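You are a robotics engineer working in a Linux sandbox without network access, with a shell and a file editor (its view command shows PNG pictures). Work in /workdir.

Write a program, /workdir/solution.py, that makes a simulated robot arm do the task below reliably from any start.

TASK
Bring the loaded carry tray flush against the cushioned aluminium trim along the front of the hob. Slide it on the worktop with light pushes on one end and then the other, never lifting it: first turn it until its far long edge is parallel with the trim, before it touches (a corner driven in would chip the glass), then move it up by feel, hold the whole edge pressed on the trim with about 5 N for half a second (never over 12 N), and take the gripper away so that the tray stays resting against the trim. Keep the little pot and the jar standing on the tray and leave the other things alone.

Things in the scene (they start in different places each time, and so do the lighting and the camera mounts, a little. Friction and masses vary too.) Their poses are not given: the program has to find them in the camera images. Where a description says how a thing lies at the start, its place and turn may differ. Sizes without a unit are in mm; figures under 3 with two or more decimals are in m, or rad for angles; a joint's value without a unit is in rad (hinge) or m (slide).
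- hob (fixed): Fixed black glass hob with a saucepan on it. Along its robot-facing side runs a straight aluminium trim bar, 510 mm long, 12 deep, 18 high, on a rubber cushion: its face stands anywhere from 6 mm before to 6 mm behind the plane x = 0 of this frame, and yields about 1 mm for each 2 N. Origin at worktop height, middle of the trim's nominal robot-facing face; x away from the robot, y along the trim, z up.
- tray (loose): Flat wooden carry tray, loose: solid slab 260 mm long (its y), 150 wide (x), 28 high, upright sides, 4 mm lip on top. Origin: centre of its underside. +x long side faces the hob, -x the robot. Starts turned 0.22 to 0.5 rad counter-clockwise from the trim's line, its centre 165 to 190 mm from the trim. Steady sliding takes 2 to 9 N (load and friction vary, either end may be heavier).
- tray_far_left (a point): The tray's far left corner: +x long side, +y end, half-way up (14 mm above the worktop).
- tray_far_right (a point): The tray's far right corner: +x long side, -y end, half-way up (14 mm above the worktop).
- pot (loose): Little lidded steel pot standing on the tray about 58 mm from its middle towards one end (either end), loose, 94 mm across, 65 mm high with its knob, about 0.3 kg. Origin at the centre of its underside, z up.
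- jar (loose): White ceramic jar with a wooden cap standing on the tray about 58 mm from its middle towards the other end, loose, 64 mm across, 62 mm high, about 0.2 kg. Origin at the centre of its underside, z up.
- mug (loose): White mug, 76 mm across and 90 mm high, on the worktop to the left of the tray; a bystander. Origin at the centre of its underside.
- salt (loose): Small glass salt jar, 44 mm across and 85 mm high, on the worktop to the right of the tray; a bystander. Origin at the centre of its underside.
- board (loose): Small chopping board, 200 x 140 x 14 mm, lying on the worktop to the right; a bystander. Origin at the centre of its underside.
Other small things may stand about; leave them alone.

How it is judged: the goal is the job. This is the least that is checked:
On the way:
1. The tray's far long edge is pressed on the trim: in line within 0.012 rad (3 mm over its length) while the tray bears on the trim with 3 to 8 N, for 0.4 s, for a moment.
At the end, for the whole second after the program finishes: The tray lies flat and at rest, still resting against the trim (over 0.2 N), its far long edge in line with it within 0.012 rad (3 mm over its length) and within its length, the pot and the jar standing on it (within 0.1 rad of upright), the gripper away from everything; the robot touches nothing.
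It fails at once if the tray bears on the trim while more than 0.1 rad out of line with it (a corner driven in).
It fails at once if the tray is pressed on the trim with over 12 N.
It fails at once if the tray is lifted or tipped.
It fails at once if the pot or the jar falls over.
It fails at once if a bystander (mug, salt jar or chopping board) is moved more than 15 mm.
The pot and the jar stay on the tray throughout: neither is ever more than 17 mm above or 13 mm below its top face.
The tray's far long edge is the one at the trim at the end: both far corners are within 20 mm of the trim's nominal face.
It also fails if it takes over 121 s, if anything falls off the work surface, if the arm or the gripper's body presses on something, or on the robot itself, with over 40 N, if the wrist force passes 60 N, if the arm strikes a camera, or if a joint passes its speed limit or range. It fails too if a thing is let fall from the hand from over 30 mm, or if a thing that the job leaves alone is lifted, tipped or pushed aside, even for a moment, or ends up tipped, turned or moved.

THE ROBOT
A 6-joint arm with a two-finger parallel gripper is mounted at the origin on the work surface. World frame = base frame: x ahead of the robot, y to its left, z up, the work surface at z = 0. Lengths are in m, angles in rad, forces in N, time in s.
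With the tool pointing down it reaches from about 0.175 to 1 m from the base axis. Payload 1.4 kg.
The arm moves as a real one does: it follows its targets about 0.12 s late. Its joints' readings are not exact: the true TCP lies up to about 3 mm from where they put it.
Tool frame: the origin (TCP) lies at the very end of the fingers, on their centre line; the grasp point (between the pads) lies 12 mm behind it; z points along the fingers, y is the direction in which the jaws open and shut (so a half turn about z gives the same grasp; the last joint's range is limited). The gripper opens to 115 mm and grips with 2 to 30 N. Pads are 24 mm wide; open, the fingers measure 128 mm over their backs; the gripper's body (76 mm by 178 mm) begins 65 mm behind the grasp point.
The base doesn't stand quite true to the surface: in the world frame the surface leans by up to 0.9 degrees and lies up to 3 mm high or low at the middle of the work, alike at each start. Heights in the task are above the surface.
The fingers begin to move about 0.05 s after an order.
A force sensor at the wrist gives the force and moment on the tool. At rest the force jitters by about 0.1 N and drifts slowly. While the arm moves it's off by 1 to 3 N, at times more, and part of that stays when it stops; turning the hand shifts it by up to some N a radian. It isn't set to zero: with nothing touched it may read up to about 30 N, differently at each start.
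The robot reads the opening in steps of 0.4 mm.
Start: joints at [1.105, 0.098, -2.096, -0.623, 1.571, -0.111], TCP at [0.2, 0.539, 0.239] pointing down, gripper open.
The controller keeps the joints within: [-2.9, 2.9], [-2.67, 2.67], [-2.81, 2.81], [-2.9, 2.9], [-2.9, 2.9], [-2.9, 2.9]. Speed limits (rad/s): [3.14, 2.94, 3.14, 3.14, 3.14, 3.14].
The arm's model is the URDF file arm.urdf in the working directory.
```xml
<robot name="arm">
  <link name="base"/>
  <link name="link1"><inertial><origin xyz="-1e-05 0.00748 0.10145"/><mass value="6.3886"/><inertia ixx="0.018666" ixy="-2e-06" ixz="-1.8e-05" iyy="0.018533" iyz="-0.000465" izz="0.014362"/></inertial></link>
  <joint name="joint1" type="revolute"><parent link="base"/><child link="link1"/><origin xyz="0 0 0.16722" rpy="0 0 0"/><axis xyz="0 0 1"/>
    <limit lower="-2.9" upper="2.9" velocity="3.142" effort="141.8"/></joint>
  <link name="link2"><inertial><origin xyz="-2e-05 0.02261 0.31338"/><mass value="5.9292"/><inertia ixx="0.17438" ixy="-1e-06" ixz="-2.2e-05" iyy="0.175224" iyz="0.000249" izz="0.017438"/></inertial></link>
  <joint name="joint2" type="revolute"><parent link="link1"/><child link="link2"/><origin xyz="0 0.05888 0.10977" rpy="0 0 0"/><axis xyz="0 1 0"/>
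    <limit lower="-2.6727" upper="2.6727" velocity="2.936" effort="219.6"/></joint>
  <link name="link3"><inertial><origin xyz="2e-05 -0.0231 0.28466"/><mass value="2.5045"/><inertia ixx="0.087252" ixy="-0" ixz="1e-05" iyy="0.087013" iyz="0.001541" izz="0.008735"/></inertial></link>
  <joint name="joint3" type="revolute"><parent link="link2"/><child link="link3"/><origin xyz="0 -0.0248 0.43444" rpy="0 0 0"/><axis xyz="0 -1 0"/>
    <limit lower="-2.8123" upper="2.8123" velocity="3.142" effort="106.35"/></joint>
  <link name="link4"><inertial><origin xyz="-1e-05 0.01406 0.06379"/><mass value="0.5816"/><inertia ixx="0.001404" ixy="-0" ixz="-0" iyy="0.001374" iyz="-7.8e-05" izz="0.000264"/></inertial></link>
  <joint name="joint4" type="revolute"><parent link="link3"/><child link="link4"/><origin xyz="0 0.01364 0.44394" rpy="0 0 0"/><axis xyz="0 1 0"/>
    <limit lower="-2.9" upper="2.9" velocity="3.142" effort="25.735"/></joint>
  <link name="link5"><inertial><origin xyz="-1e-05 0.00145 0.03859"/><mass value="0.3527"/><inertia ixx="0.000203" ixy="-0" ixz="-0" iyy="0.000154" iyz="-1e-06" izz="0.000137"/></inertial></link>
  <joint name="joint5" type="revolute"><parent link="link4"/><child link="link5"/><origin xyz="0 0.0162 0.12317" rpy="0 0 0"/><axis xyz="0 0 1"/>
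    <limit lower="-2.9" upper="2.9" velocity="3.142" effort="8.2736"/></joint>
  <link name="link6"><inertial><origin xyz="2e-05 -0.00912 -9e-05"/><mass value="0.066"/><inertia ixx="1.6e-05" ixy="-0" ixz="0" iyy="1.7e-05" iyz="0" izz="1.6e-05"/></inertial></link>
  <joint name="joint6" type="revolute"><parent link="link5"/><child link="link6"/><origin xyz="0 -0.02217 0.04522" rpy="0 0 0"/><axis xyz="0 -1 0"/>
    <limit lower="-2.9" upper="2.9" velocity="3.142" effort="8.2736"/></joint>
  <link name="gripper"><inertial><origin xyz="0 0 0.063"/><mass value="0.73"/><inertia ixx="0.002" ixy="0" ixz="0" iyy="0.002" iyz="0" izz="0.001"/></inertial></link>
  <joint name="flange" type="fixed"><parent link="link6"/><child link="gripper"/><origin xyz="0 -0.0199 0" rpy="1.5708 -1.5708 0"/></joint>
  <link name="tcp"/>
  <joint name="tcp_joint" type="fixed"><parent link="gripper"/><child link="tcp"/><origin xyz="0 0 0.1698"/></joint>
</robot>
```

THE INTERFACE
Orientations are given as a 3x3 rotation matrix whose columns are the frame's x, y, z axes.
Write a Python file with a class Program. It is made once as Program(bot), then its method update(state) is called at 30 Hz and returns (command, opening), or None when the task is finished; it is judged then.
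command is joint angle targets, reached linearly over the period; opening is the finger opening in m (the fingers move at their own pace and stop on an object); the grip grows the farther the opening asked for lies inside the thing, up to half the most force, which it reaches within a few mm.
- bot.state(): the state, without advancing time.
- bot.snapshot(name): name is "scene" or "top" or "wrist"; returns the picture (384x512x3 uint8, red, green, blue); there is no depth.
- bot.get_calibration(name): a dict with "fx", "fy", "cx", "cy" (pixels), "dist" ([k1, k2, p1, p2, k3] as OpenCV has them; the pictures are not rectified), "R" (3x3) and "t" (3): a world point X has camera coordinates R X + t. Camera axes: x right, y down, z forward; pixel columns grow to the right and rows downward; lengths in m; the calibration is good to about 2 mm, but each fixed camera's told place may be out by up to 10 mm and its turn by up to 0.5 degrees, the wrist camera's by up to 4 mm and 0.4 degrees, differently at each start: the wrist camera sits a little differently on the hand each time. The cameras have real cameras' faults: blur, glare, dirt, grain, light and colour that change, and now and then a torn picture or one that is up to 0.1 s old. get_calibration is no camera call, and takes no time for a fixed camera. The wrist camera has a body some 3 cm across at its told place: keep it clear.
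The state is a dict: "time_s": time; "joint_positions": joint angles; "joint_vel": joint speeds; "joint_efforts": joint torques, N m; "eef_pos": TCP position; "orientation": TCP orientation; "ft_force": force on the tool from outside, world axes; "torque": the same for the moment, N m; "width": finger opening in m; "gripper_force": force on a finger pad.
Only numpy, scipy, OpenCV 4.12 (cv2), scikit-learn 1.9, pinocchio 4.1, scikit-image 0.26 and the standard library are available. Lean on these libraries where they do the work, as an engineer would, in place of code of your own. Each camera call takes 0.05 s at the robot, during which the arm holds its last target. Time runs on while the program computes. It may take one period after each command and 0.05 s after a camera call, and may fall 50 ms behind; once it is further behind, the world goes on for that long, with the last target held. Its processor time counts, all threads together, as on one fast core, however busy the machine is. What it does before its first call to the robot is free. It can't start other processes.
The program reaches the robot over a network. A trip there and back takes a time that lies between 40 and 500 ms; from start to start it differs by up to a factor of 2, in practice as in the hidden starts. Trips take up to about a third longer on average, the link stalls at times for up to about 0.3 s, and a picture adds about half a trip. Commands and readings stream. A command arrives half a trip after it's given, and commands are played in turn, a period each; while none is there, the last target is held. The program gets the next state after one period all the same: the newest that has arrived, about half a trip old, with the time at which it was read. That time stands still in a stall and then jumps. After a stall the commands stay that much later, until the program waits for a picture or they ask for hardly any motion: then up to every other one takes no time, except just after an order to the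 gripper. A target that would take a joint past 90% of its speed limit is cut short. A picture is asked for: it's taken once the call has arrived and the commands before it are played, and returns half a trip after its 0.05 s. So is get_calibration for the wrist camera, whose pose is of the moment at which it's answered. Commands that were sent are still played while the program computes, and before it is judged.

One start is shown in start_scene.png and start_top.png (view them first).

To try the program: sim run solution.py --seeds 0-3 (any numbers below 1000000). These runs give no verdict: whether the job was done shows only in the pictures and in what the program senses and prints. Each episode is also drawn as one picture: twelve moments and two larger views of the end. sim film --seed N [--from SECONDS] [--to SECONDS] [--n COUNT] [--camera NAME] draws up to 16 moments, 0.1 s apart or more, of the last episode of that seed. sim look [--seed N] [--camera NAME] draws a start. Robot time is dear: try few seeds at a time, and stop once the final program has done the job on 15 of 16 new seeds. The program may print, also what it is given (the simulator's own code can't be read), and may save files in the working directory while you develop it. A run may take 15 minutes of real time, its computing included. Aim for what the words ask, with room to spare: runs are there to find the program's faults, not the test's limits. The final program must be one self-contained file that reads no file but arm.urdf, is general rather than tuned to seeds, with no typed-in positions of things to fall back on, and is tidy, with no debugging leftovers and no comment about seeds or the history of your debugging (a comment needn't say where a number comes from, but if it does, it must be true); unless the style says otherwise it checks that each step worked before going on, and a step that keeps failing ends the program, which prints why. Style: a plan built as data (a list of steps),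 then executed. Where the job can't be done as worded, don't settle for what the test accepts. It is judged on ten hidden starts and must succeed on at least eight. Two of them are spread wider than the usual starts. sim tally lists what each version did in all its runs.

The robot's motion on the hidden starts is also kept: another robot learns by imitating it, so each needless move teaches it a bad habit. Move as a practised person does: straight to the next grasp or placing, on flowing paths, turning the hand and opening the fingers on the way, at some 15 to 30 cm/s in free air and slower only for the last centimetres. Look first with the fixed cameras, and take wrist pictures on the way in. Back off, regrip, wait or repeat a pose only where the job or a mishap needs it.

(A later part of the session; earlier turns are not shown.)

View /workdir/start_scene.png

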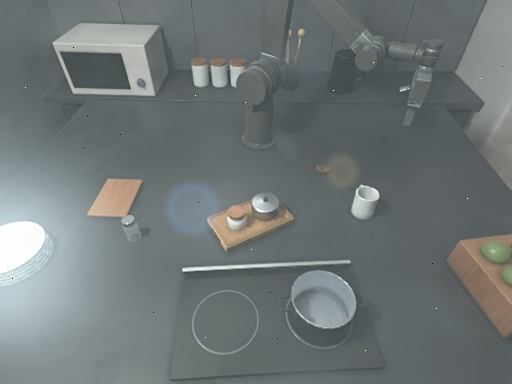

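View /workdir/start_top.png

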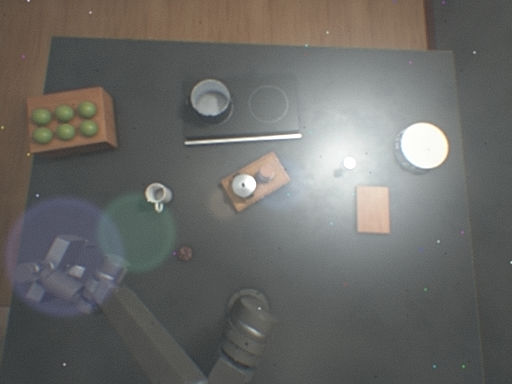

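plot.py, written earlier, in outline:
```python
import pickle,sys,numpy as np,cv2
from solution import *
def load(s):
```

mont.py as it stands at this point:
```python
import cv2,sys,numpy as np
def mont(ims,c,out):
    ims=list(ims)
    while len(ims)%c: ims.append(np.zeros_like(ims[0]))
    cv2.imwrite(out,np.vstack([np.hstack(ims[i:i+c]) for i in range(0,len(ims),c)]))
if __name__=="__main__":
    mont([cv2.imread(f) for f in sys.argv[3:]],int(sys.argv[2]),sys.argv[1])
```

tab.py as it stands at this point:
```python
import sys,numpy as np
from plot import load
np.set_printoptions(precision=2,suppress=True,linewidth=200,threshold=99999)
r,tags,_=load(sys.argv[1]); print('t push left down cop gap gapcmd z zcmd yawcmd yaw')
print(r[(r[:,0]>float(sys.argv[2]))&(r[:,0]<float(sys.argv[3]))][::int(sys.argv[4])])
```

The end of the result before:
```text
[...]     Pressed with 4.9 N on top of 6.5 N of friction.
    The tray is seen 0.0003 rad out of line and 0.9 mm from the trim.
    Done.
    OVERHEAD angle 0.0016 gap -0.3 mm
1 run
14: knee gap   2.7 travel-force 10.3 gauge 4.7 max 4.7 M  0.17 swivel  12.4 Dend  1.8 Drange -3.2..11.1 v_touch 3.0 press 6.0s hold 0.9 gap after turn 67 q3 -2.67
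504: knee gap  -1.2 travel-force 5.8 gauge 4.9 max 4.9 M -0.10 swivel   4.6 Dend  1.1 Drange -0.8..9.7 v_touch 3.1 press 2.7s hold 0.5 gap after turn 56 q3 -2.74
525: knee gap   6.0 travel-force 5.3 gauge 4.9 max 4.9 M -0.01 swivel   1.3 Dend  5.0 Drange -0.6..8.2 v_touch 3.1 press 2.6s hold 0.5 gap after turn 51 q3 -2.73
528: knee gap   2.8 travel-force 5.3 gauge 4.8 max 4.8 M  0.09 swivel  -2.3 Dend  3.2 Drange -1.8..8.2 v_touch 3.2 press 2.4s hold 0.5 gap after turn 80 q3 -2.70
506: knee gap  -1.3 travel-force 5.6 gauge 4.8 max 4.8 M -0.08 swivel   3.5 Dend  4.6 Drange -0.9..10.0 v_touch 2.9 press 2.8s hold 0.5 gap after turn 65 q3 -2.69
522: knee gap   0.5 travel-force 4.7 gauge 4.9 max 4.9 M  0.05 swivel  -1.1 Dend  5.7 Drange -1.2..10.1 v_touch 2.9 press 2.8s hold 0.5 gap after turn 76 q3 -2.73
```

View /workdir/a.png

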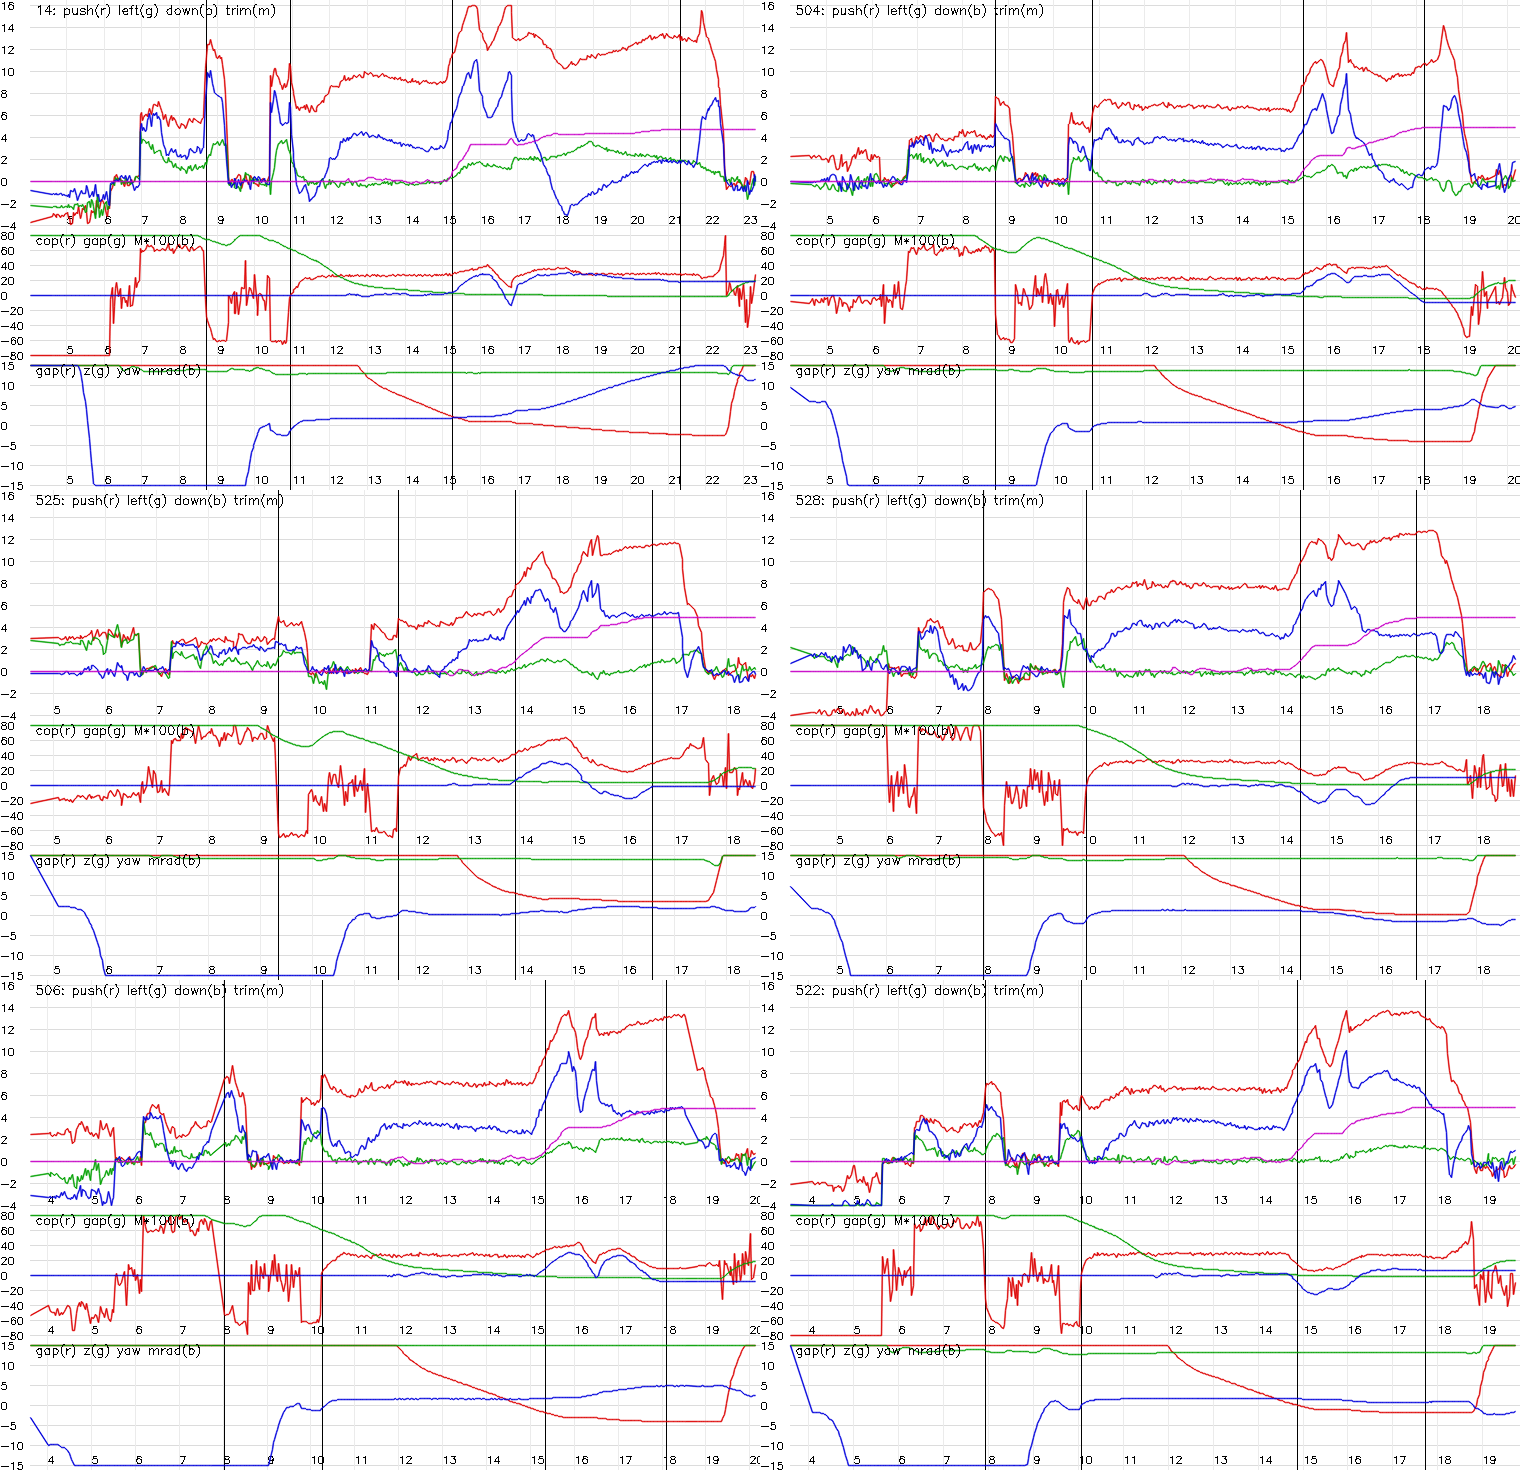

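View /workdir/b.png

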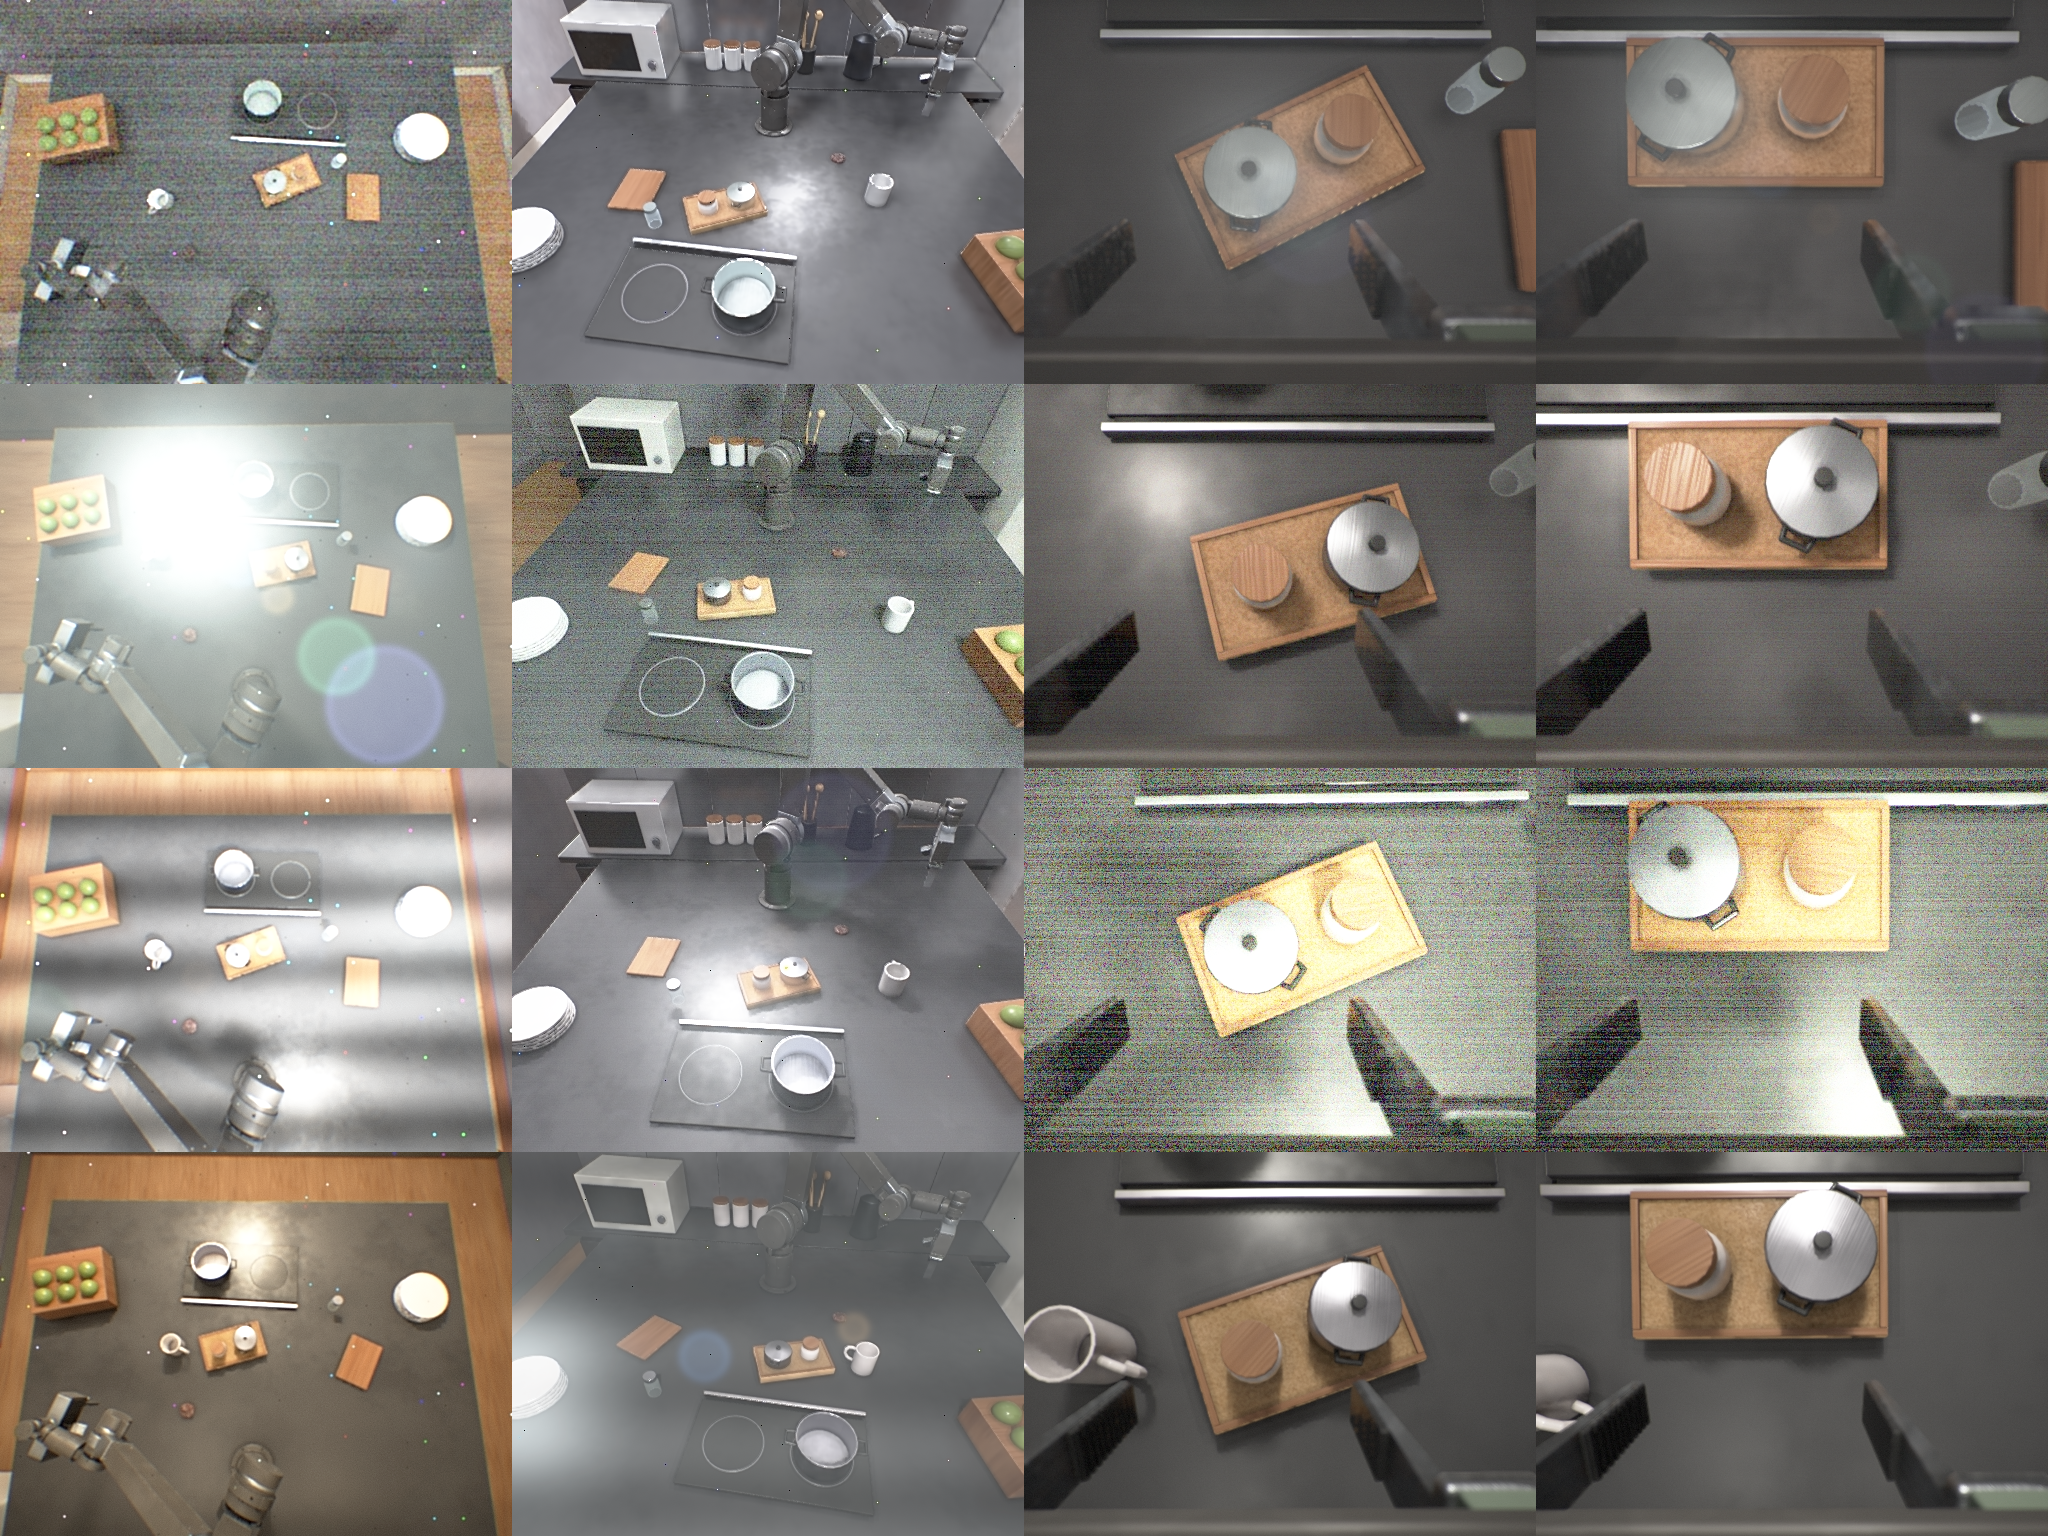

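```bash
cd /workdir; cat > t5.py <<'E'
from plot import *; from mont import mont
import glob,re
np.set_printoptions(precision=3,suppress=True,linewidth=200)
rng=np.random.default_rng(0); bad=[];n=0;errs=[]
for s in sorted(int(re.findall(r'\d+',f)[0]) for f in glob.glob('d/run*.pkl')):
    D=load(s)[2]; out=[]
    if len(D['views'])<3: continue
    for v in D['views'][:2]:
        v=View(*v); a,t=search_trim(v); b,_=search_tray(v,t); out+=[a,b]
    im,cal=D['views'][2]; t0,y0,g0=locate_both(View(im,cal),D['trim'],TRIM_EDGES)
    if min(out[0],out[2])<.75 or min(out[1],out[3])<.4: print(s,np.array(out))
    for k in range(6):
        yy,xx=np.mgrid[:384,:512]; c=rng.uniform([100,0],[420,260]); g=np.exp(-((xx-c[0])**2+(yy-c[1])**2)/2/rng.uniform(50,110)**2)[...,None]
        j=np.clip(255*((im/255.)**2.2*rng.uniform(.7,2)+g*rng.uniform(.5,1.6)+.08)**(1/2.2)+rng.normal(0,4,im.shape),0,255).astype(np.uint8); n+=1
        try:
            t,y,gr=locate_both(View(j,cal),D['trim']+[.01,.01,.008],TRIM_EDGES); e=np.abs([to_local(t0,t[:2])[0],t[2]-t0[2],*(y-y0),gr-g0])*1000; errs.append(e)
            if e[0]>5 or e[1]>10 or e[2:4].max()>4: print('wrong',s,e); bad.append(j[...,::-1])
        except StepFailed as e: print('fail',s,e); bad.append(j[...,::-1])
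print(n,len(bad),np.percentile(errs,95,axis=0))
mont([load(504)[2]['views'][4][0][...,::-1]]+bad[:8],3,'a.png')
E
python3 t5.py
```

View /workdir/a.png

```text
fail 0 the trim's outline is unclear
fail 0 the tray's outline is unclear
fail 0 the tray's outline is unclear
fail 0 the tray's outline is unclear
fail 3 the tray's outline is unclear
fail 4 the trim's outline is unclear
9 [0.885 0.378 0.85  0.466]
fail 9 the tray's outline is unclear
wrong 11 [ 5.94   1.241  5.774  3.43   2.93  10.17 ]
14 [0.921 0.52  0.855 0.371]
wrong 14 [ 7.287  0.358  1.238  1.845  1.323 10.231]
fail 17 the tray's outline is unclear
fail 504 the tray's outline is unclear
506 [0.647 0.438 0.389 0.465]
wrong 506 [ 9.91   1.408  5.362  5.1   10.928 12.569]
wrong 506 [12.998  0.634  7.406  2.993  2.661 16.752]
fail 506 the tray's outline is unclear
528 [0.318 0.331 0.877 0.508]
144 14 [2.309 2.084 0.804 1.026 4.728 3.028]
```

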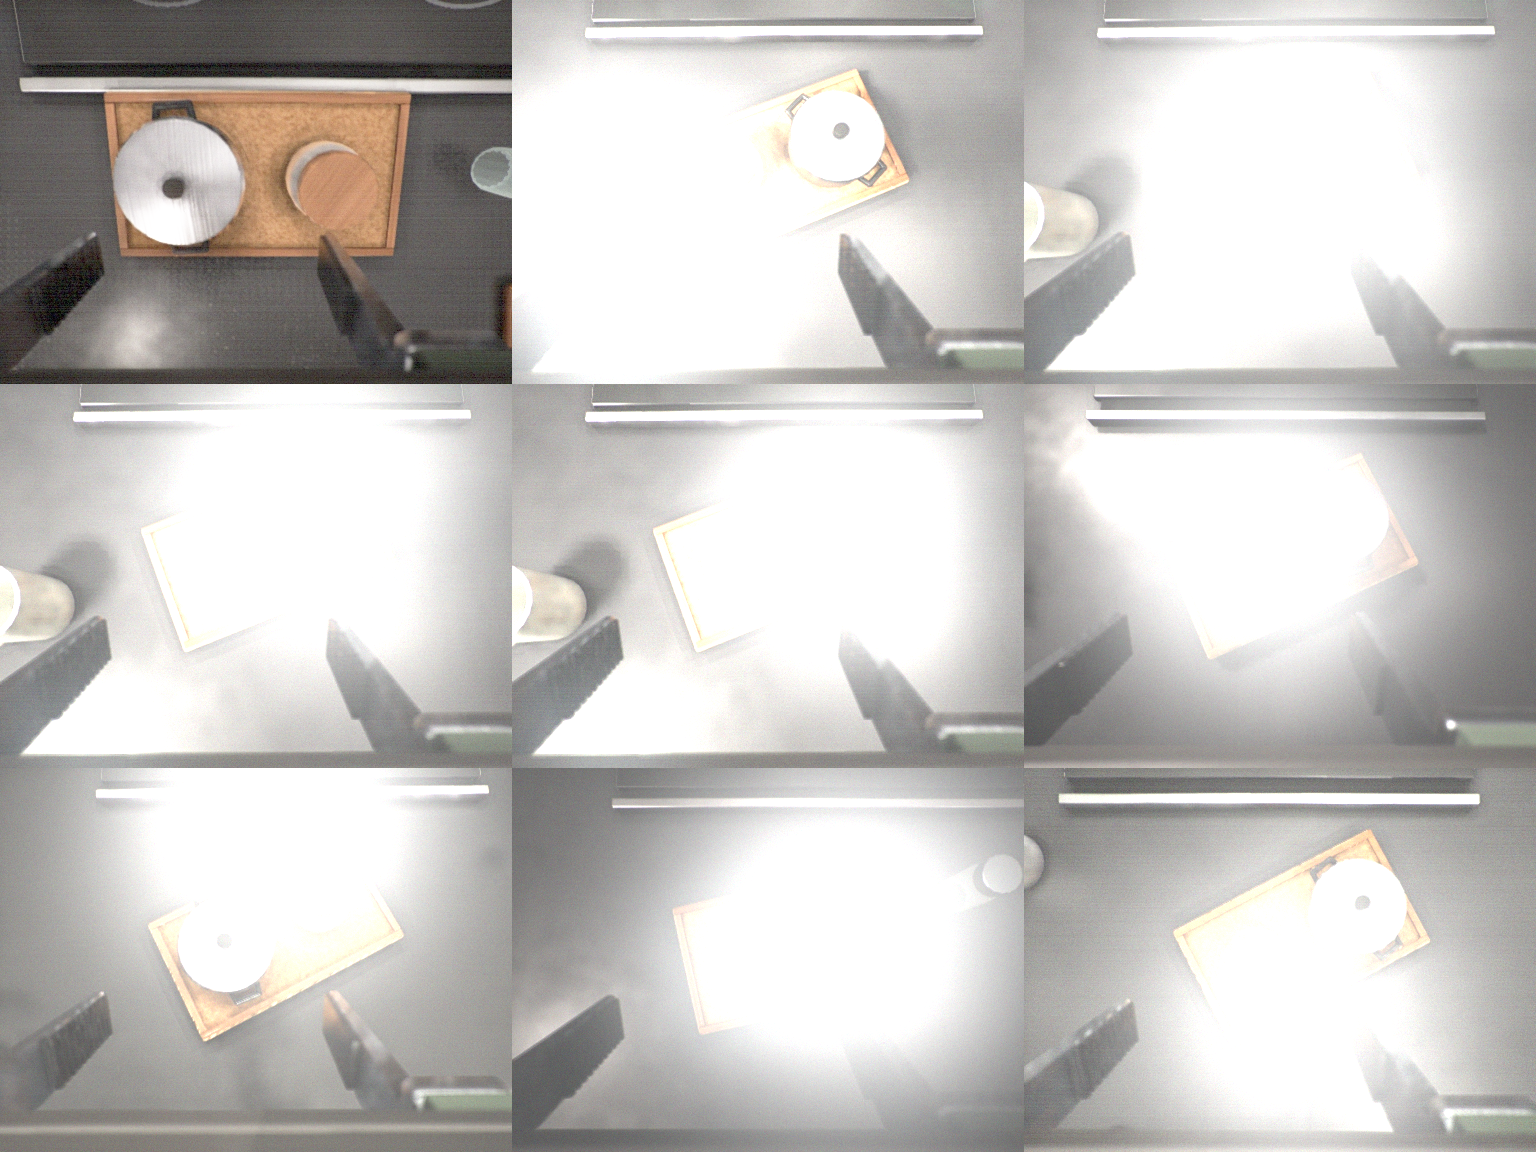

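```bash
cd /workdir; cat > t6.py <<'E'
from plot import *; from mont import mont
np.set_printoptions(precision=4,suppress=True,linewidth=200)
D=load(506)[2]; v=View(*D['views'][1]); print(search_trim(v),D['trim'])
ims=[cv2.resize(D['views'][1][0][235:275,160:340,::-1],(1400,240),interpolation=cv2.INTER_CUBIC)]
def joint(s,k=-1):
    D=load(s)[2]; v=View(*D['views'][k]); t,y,g=locate_both(v,D['trim'],TRIM_EDGES[TRIM_EDGES[:,2]>0]); c=to_local(t,y[:2])[1]
    G=np.stack(np.meshgrid(np.linspace(.016,-.008,240),c+np.linspace(.15,-.15,1400),indexing='ij'),-1)
    return cv2.remap(D['views'][k][0],*v.project(at_height(to_world(t,G),TRIM_TOP+g)),cv2.INTER_CUBIC)[...,::-1]
mont(ims+[joint(s) for s in (504,525,522)],1,'a.png')
E
python3 t6.py; python3 tab.py 504 17.6 19.3 2
```

View /workdir/a.png

```text
(0.3886144757270813, array([ 0.697 , -0.0314, -0.035 ])) [ 0.6993 -0.0394 -0.0351]
t push left down cop gap gapcmd z zcmd yawcmd yaw
[[ 17.62   9.53   1.18  -0.38  26.7   -3.91  -7.79  13.74  16.13   4.54   3.37]
 [ 17.69   9.51   1.    -0.33  23.25  -3.94  -7.82  13.74  16.12   4.63   3.44]
 [ 17.76   9.56   0.84  -0.64  21.29  -3.96  -7.85  13.72  16.11   4.7    3.54]
 [ 17.82   9.72   0.53  -0.65  17.15  -4.01  -7.87  13.75  16.1    4.74   3.65]
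 [ 17.89   9.87   0.71  -0.62  15.05  -4.02  -7.89  13.74  16.09   4.75   3.69]
 [ 17.96  10.32   0.5    0.36  14.55  -4.06  -7.91  13.74  16.08   4.75   3.76]
 [ 18.02  10.42   0.28   0.58  10.55  -4.08  -7.93  13.72  16.07   4.73   3.82]
 [ 18.08  10.34   0.27   0.53  10.35  -4.09  -7.94  13.72  16.07   4.68   3.85]
 [ 18.16  10.64   0.11   0.94   9.33  -4.12  -7.95  13.74  16.06   4.62   3.88]
 [ 18.22  10.54   0.04   1.12   9.5   -4.12  -7.5   13.71  15.71   4.62   3.9 ]
 [ 18.29  10.85   0.22   1.08   8.7   -4.14  -7.05  13.72  15.36   4.62   3.89]
 [ 18.36  10.79   0.04   1.34   9.11  -4.16  -6.6   13.73  15.01   4.62   3.91]
 [ 18.43  10.96   0.12   1.42   8.23  -4.17  -6.15  13.72  14.66   4.62   3.91]
 [ 18.49  11.53  -0.12   3.07   6.51  -4.16  -5.7   13.69  14.31   4.62   3.92]
 [ 18.54  12.83  -0.66   4.82   4.71  -4.18  -5.25  13.68  13.96   4.62   3.96]
 [ 18.62  13.48  -0.59   6.76  -1.71  -4.21  -4.8   13.64  13.61   4.62   4.17]
 [ 18.69  12.36   0.08   6.42  -7.34  -4.21  -4.35  13.61  13.26   4.62   4.31]
 [ 18.76  11.55  -0.32   7.22 -12.25  -4.21  -3.9   13.55  12.91   4.62   4.44]
 [ 18.82  10.91  -1.13   7.73 -18.55  -4.2   -3.45  13.49  12.56   4.62   4.53]
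 [ 18.89   9.37  -1.24   6.95 -24.32  -4.2   -2.36  13.43  12.6    4.62   4.65]
 [ 18.96   7.07  -0.93   5.33 -34.59  -4.2    0.66  13.31  13.23   4.62   4.78]
 [ 19.02   4.96  -0.4    3.57 -45.23  -4.16   3.66  13.12  14.9    4.62   4.91]
 [ 19.09   3.61  -0.36   2.59 -56.85  -4.14   6.37  12.92  17.77   4.62   5.27]
 [ 19.15   1.23  -0.19   0.86 -55.17  -4.05   8.88  12.77  22.29   4.62   5.92]
 [ 19.23  -0.26  -0.48   0.46 -27.54  -2.94  11.19  12.52  29.04   4.62   6.4 ]
 [ 19.29   0.07  -0.26   0.19  13.63   0.08  13.14  12.36  38.1    4.62   6.09]]
```

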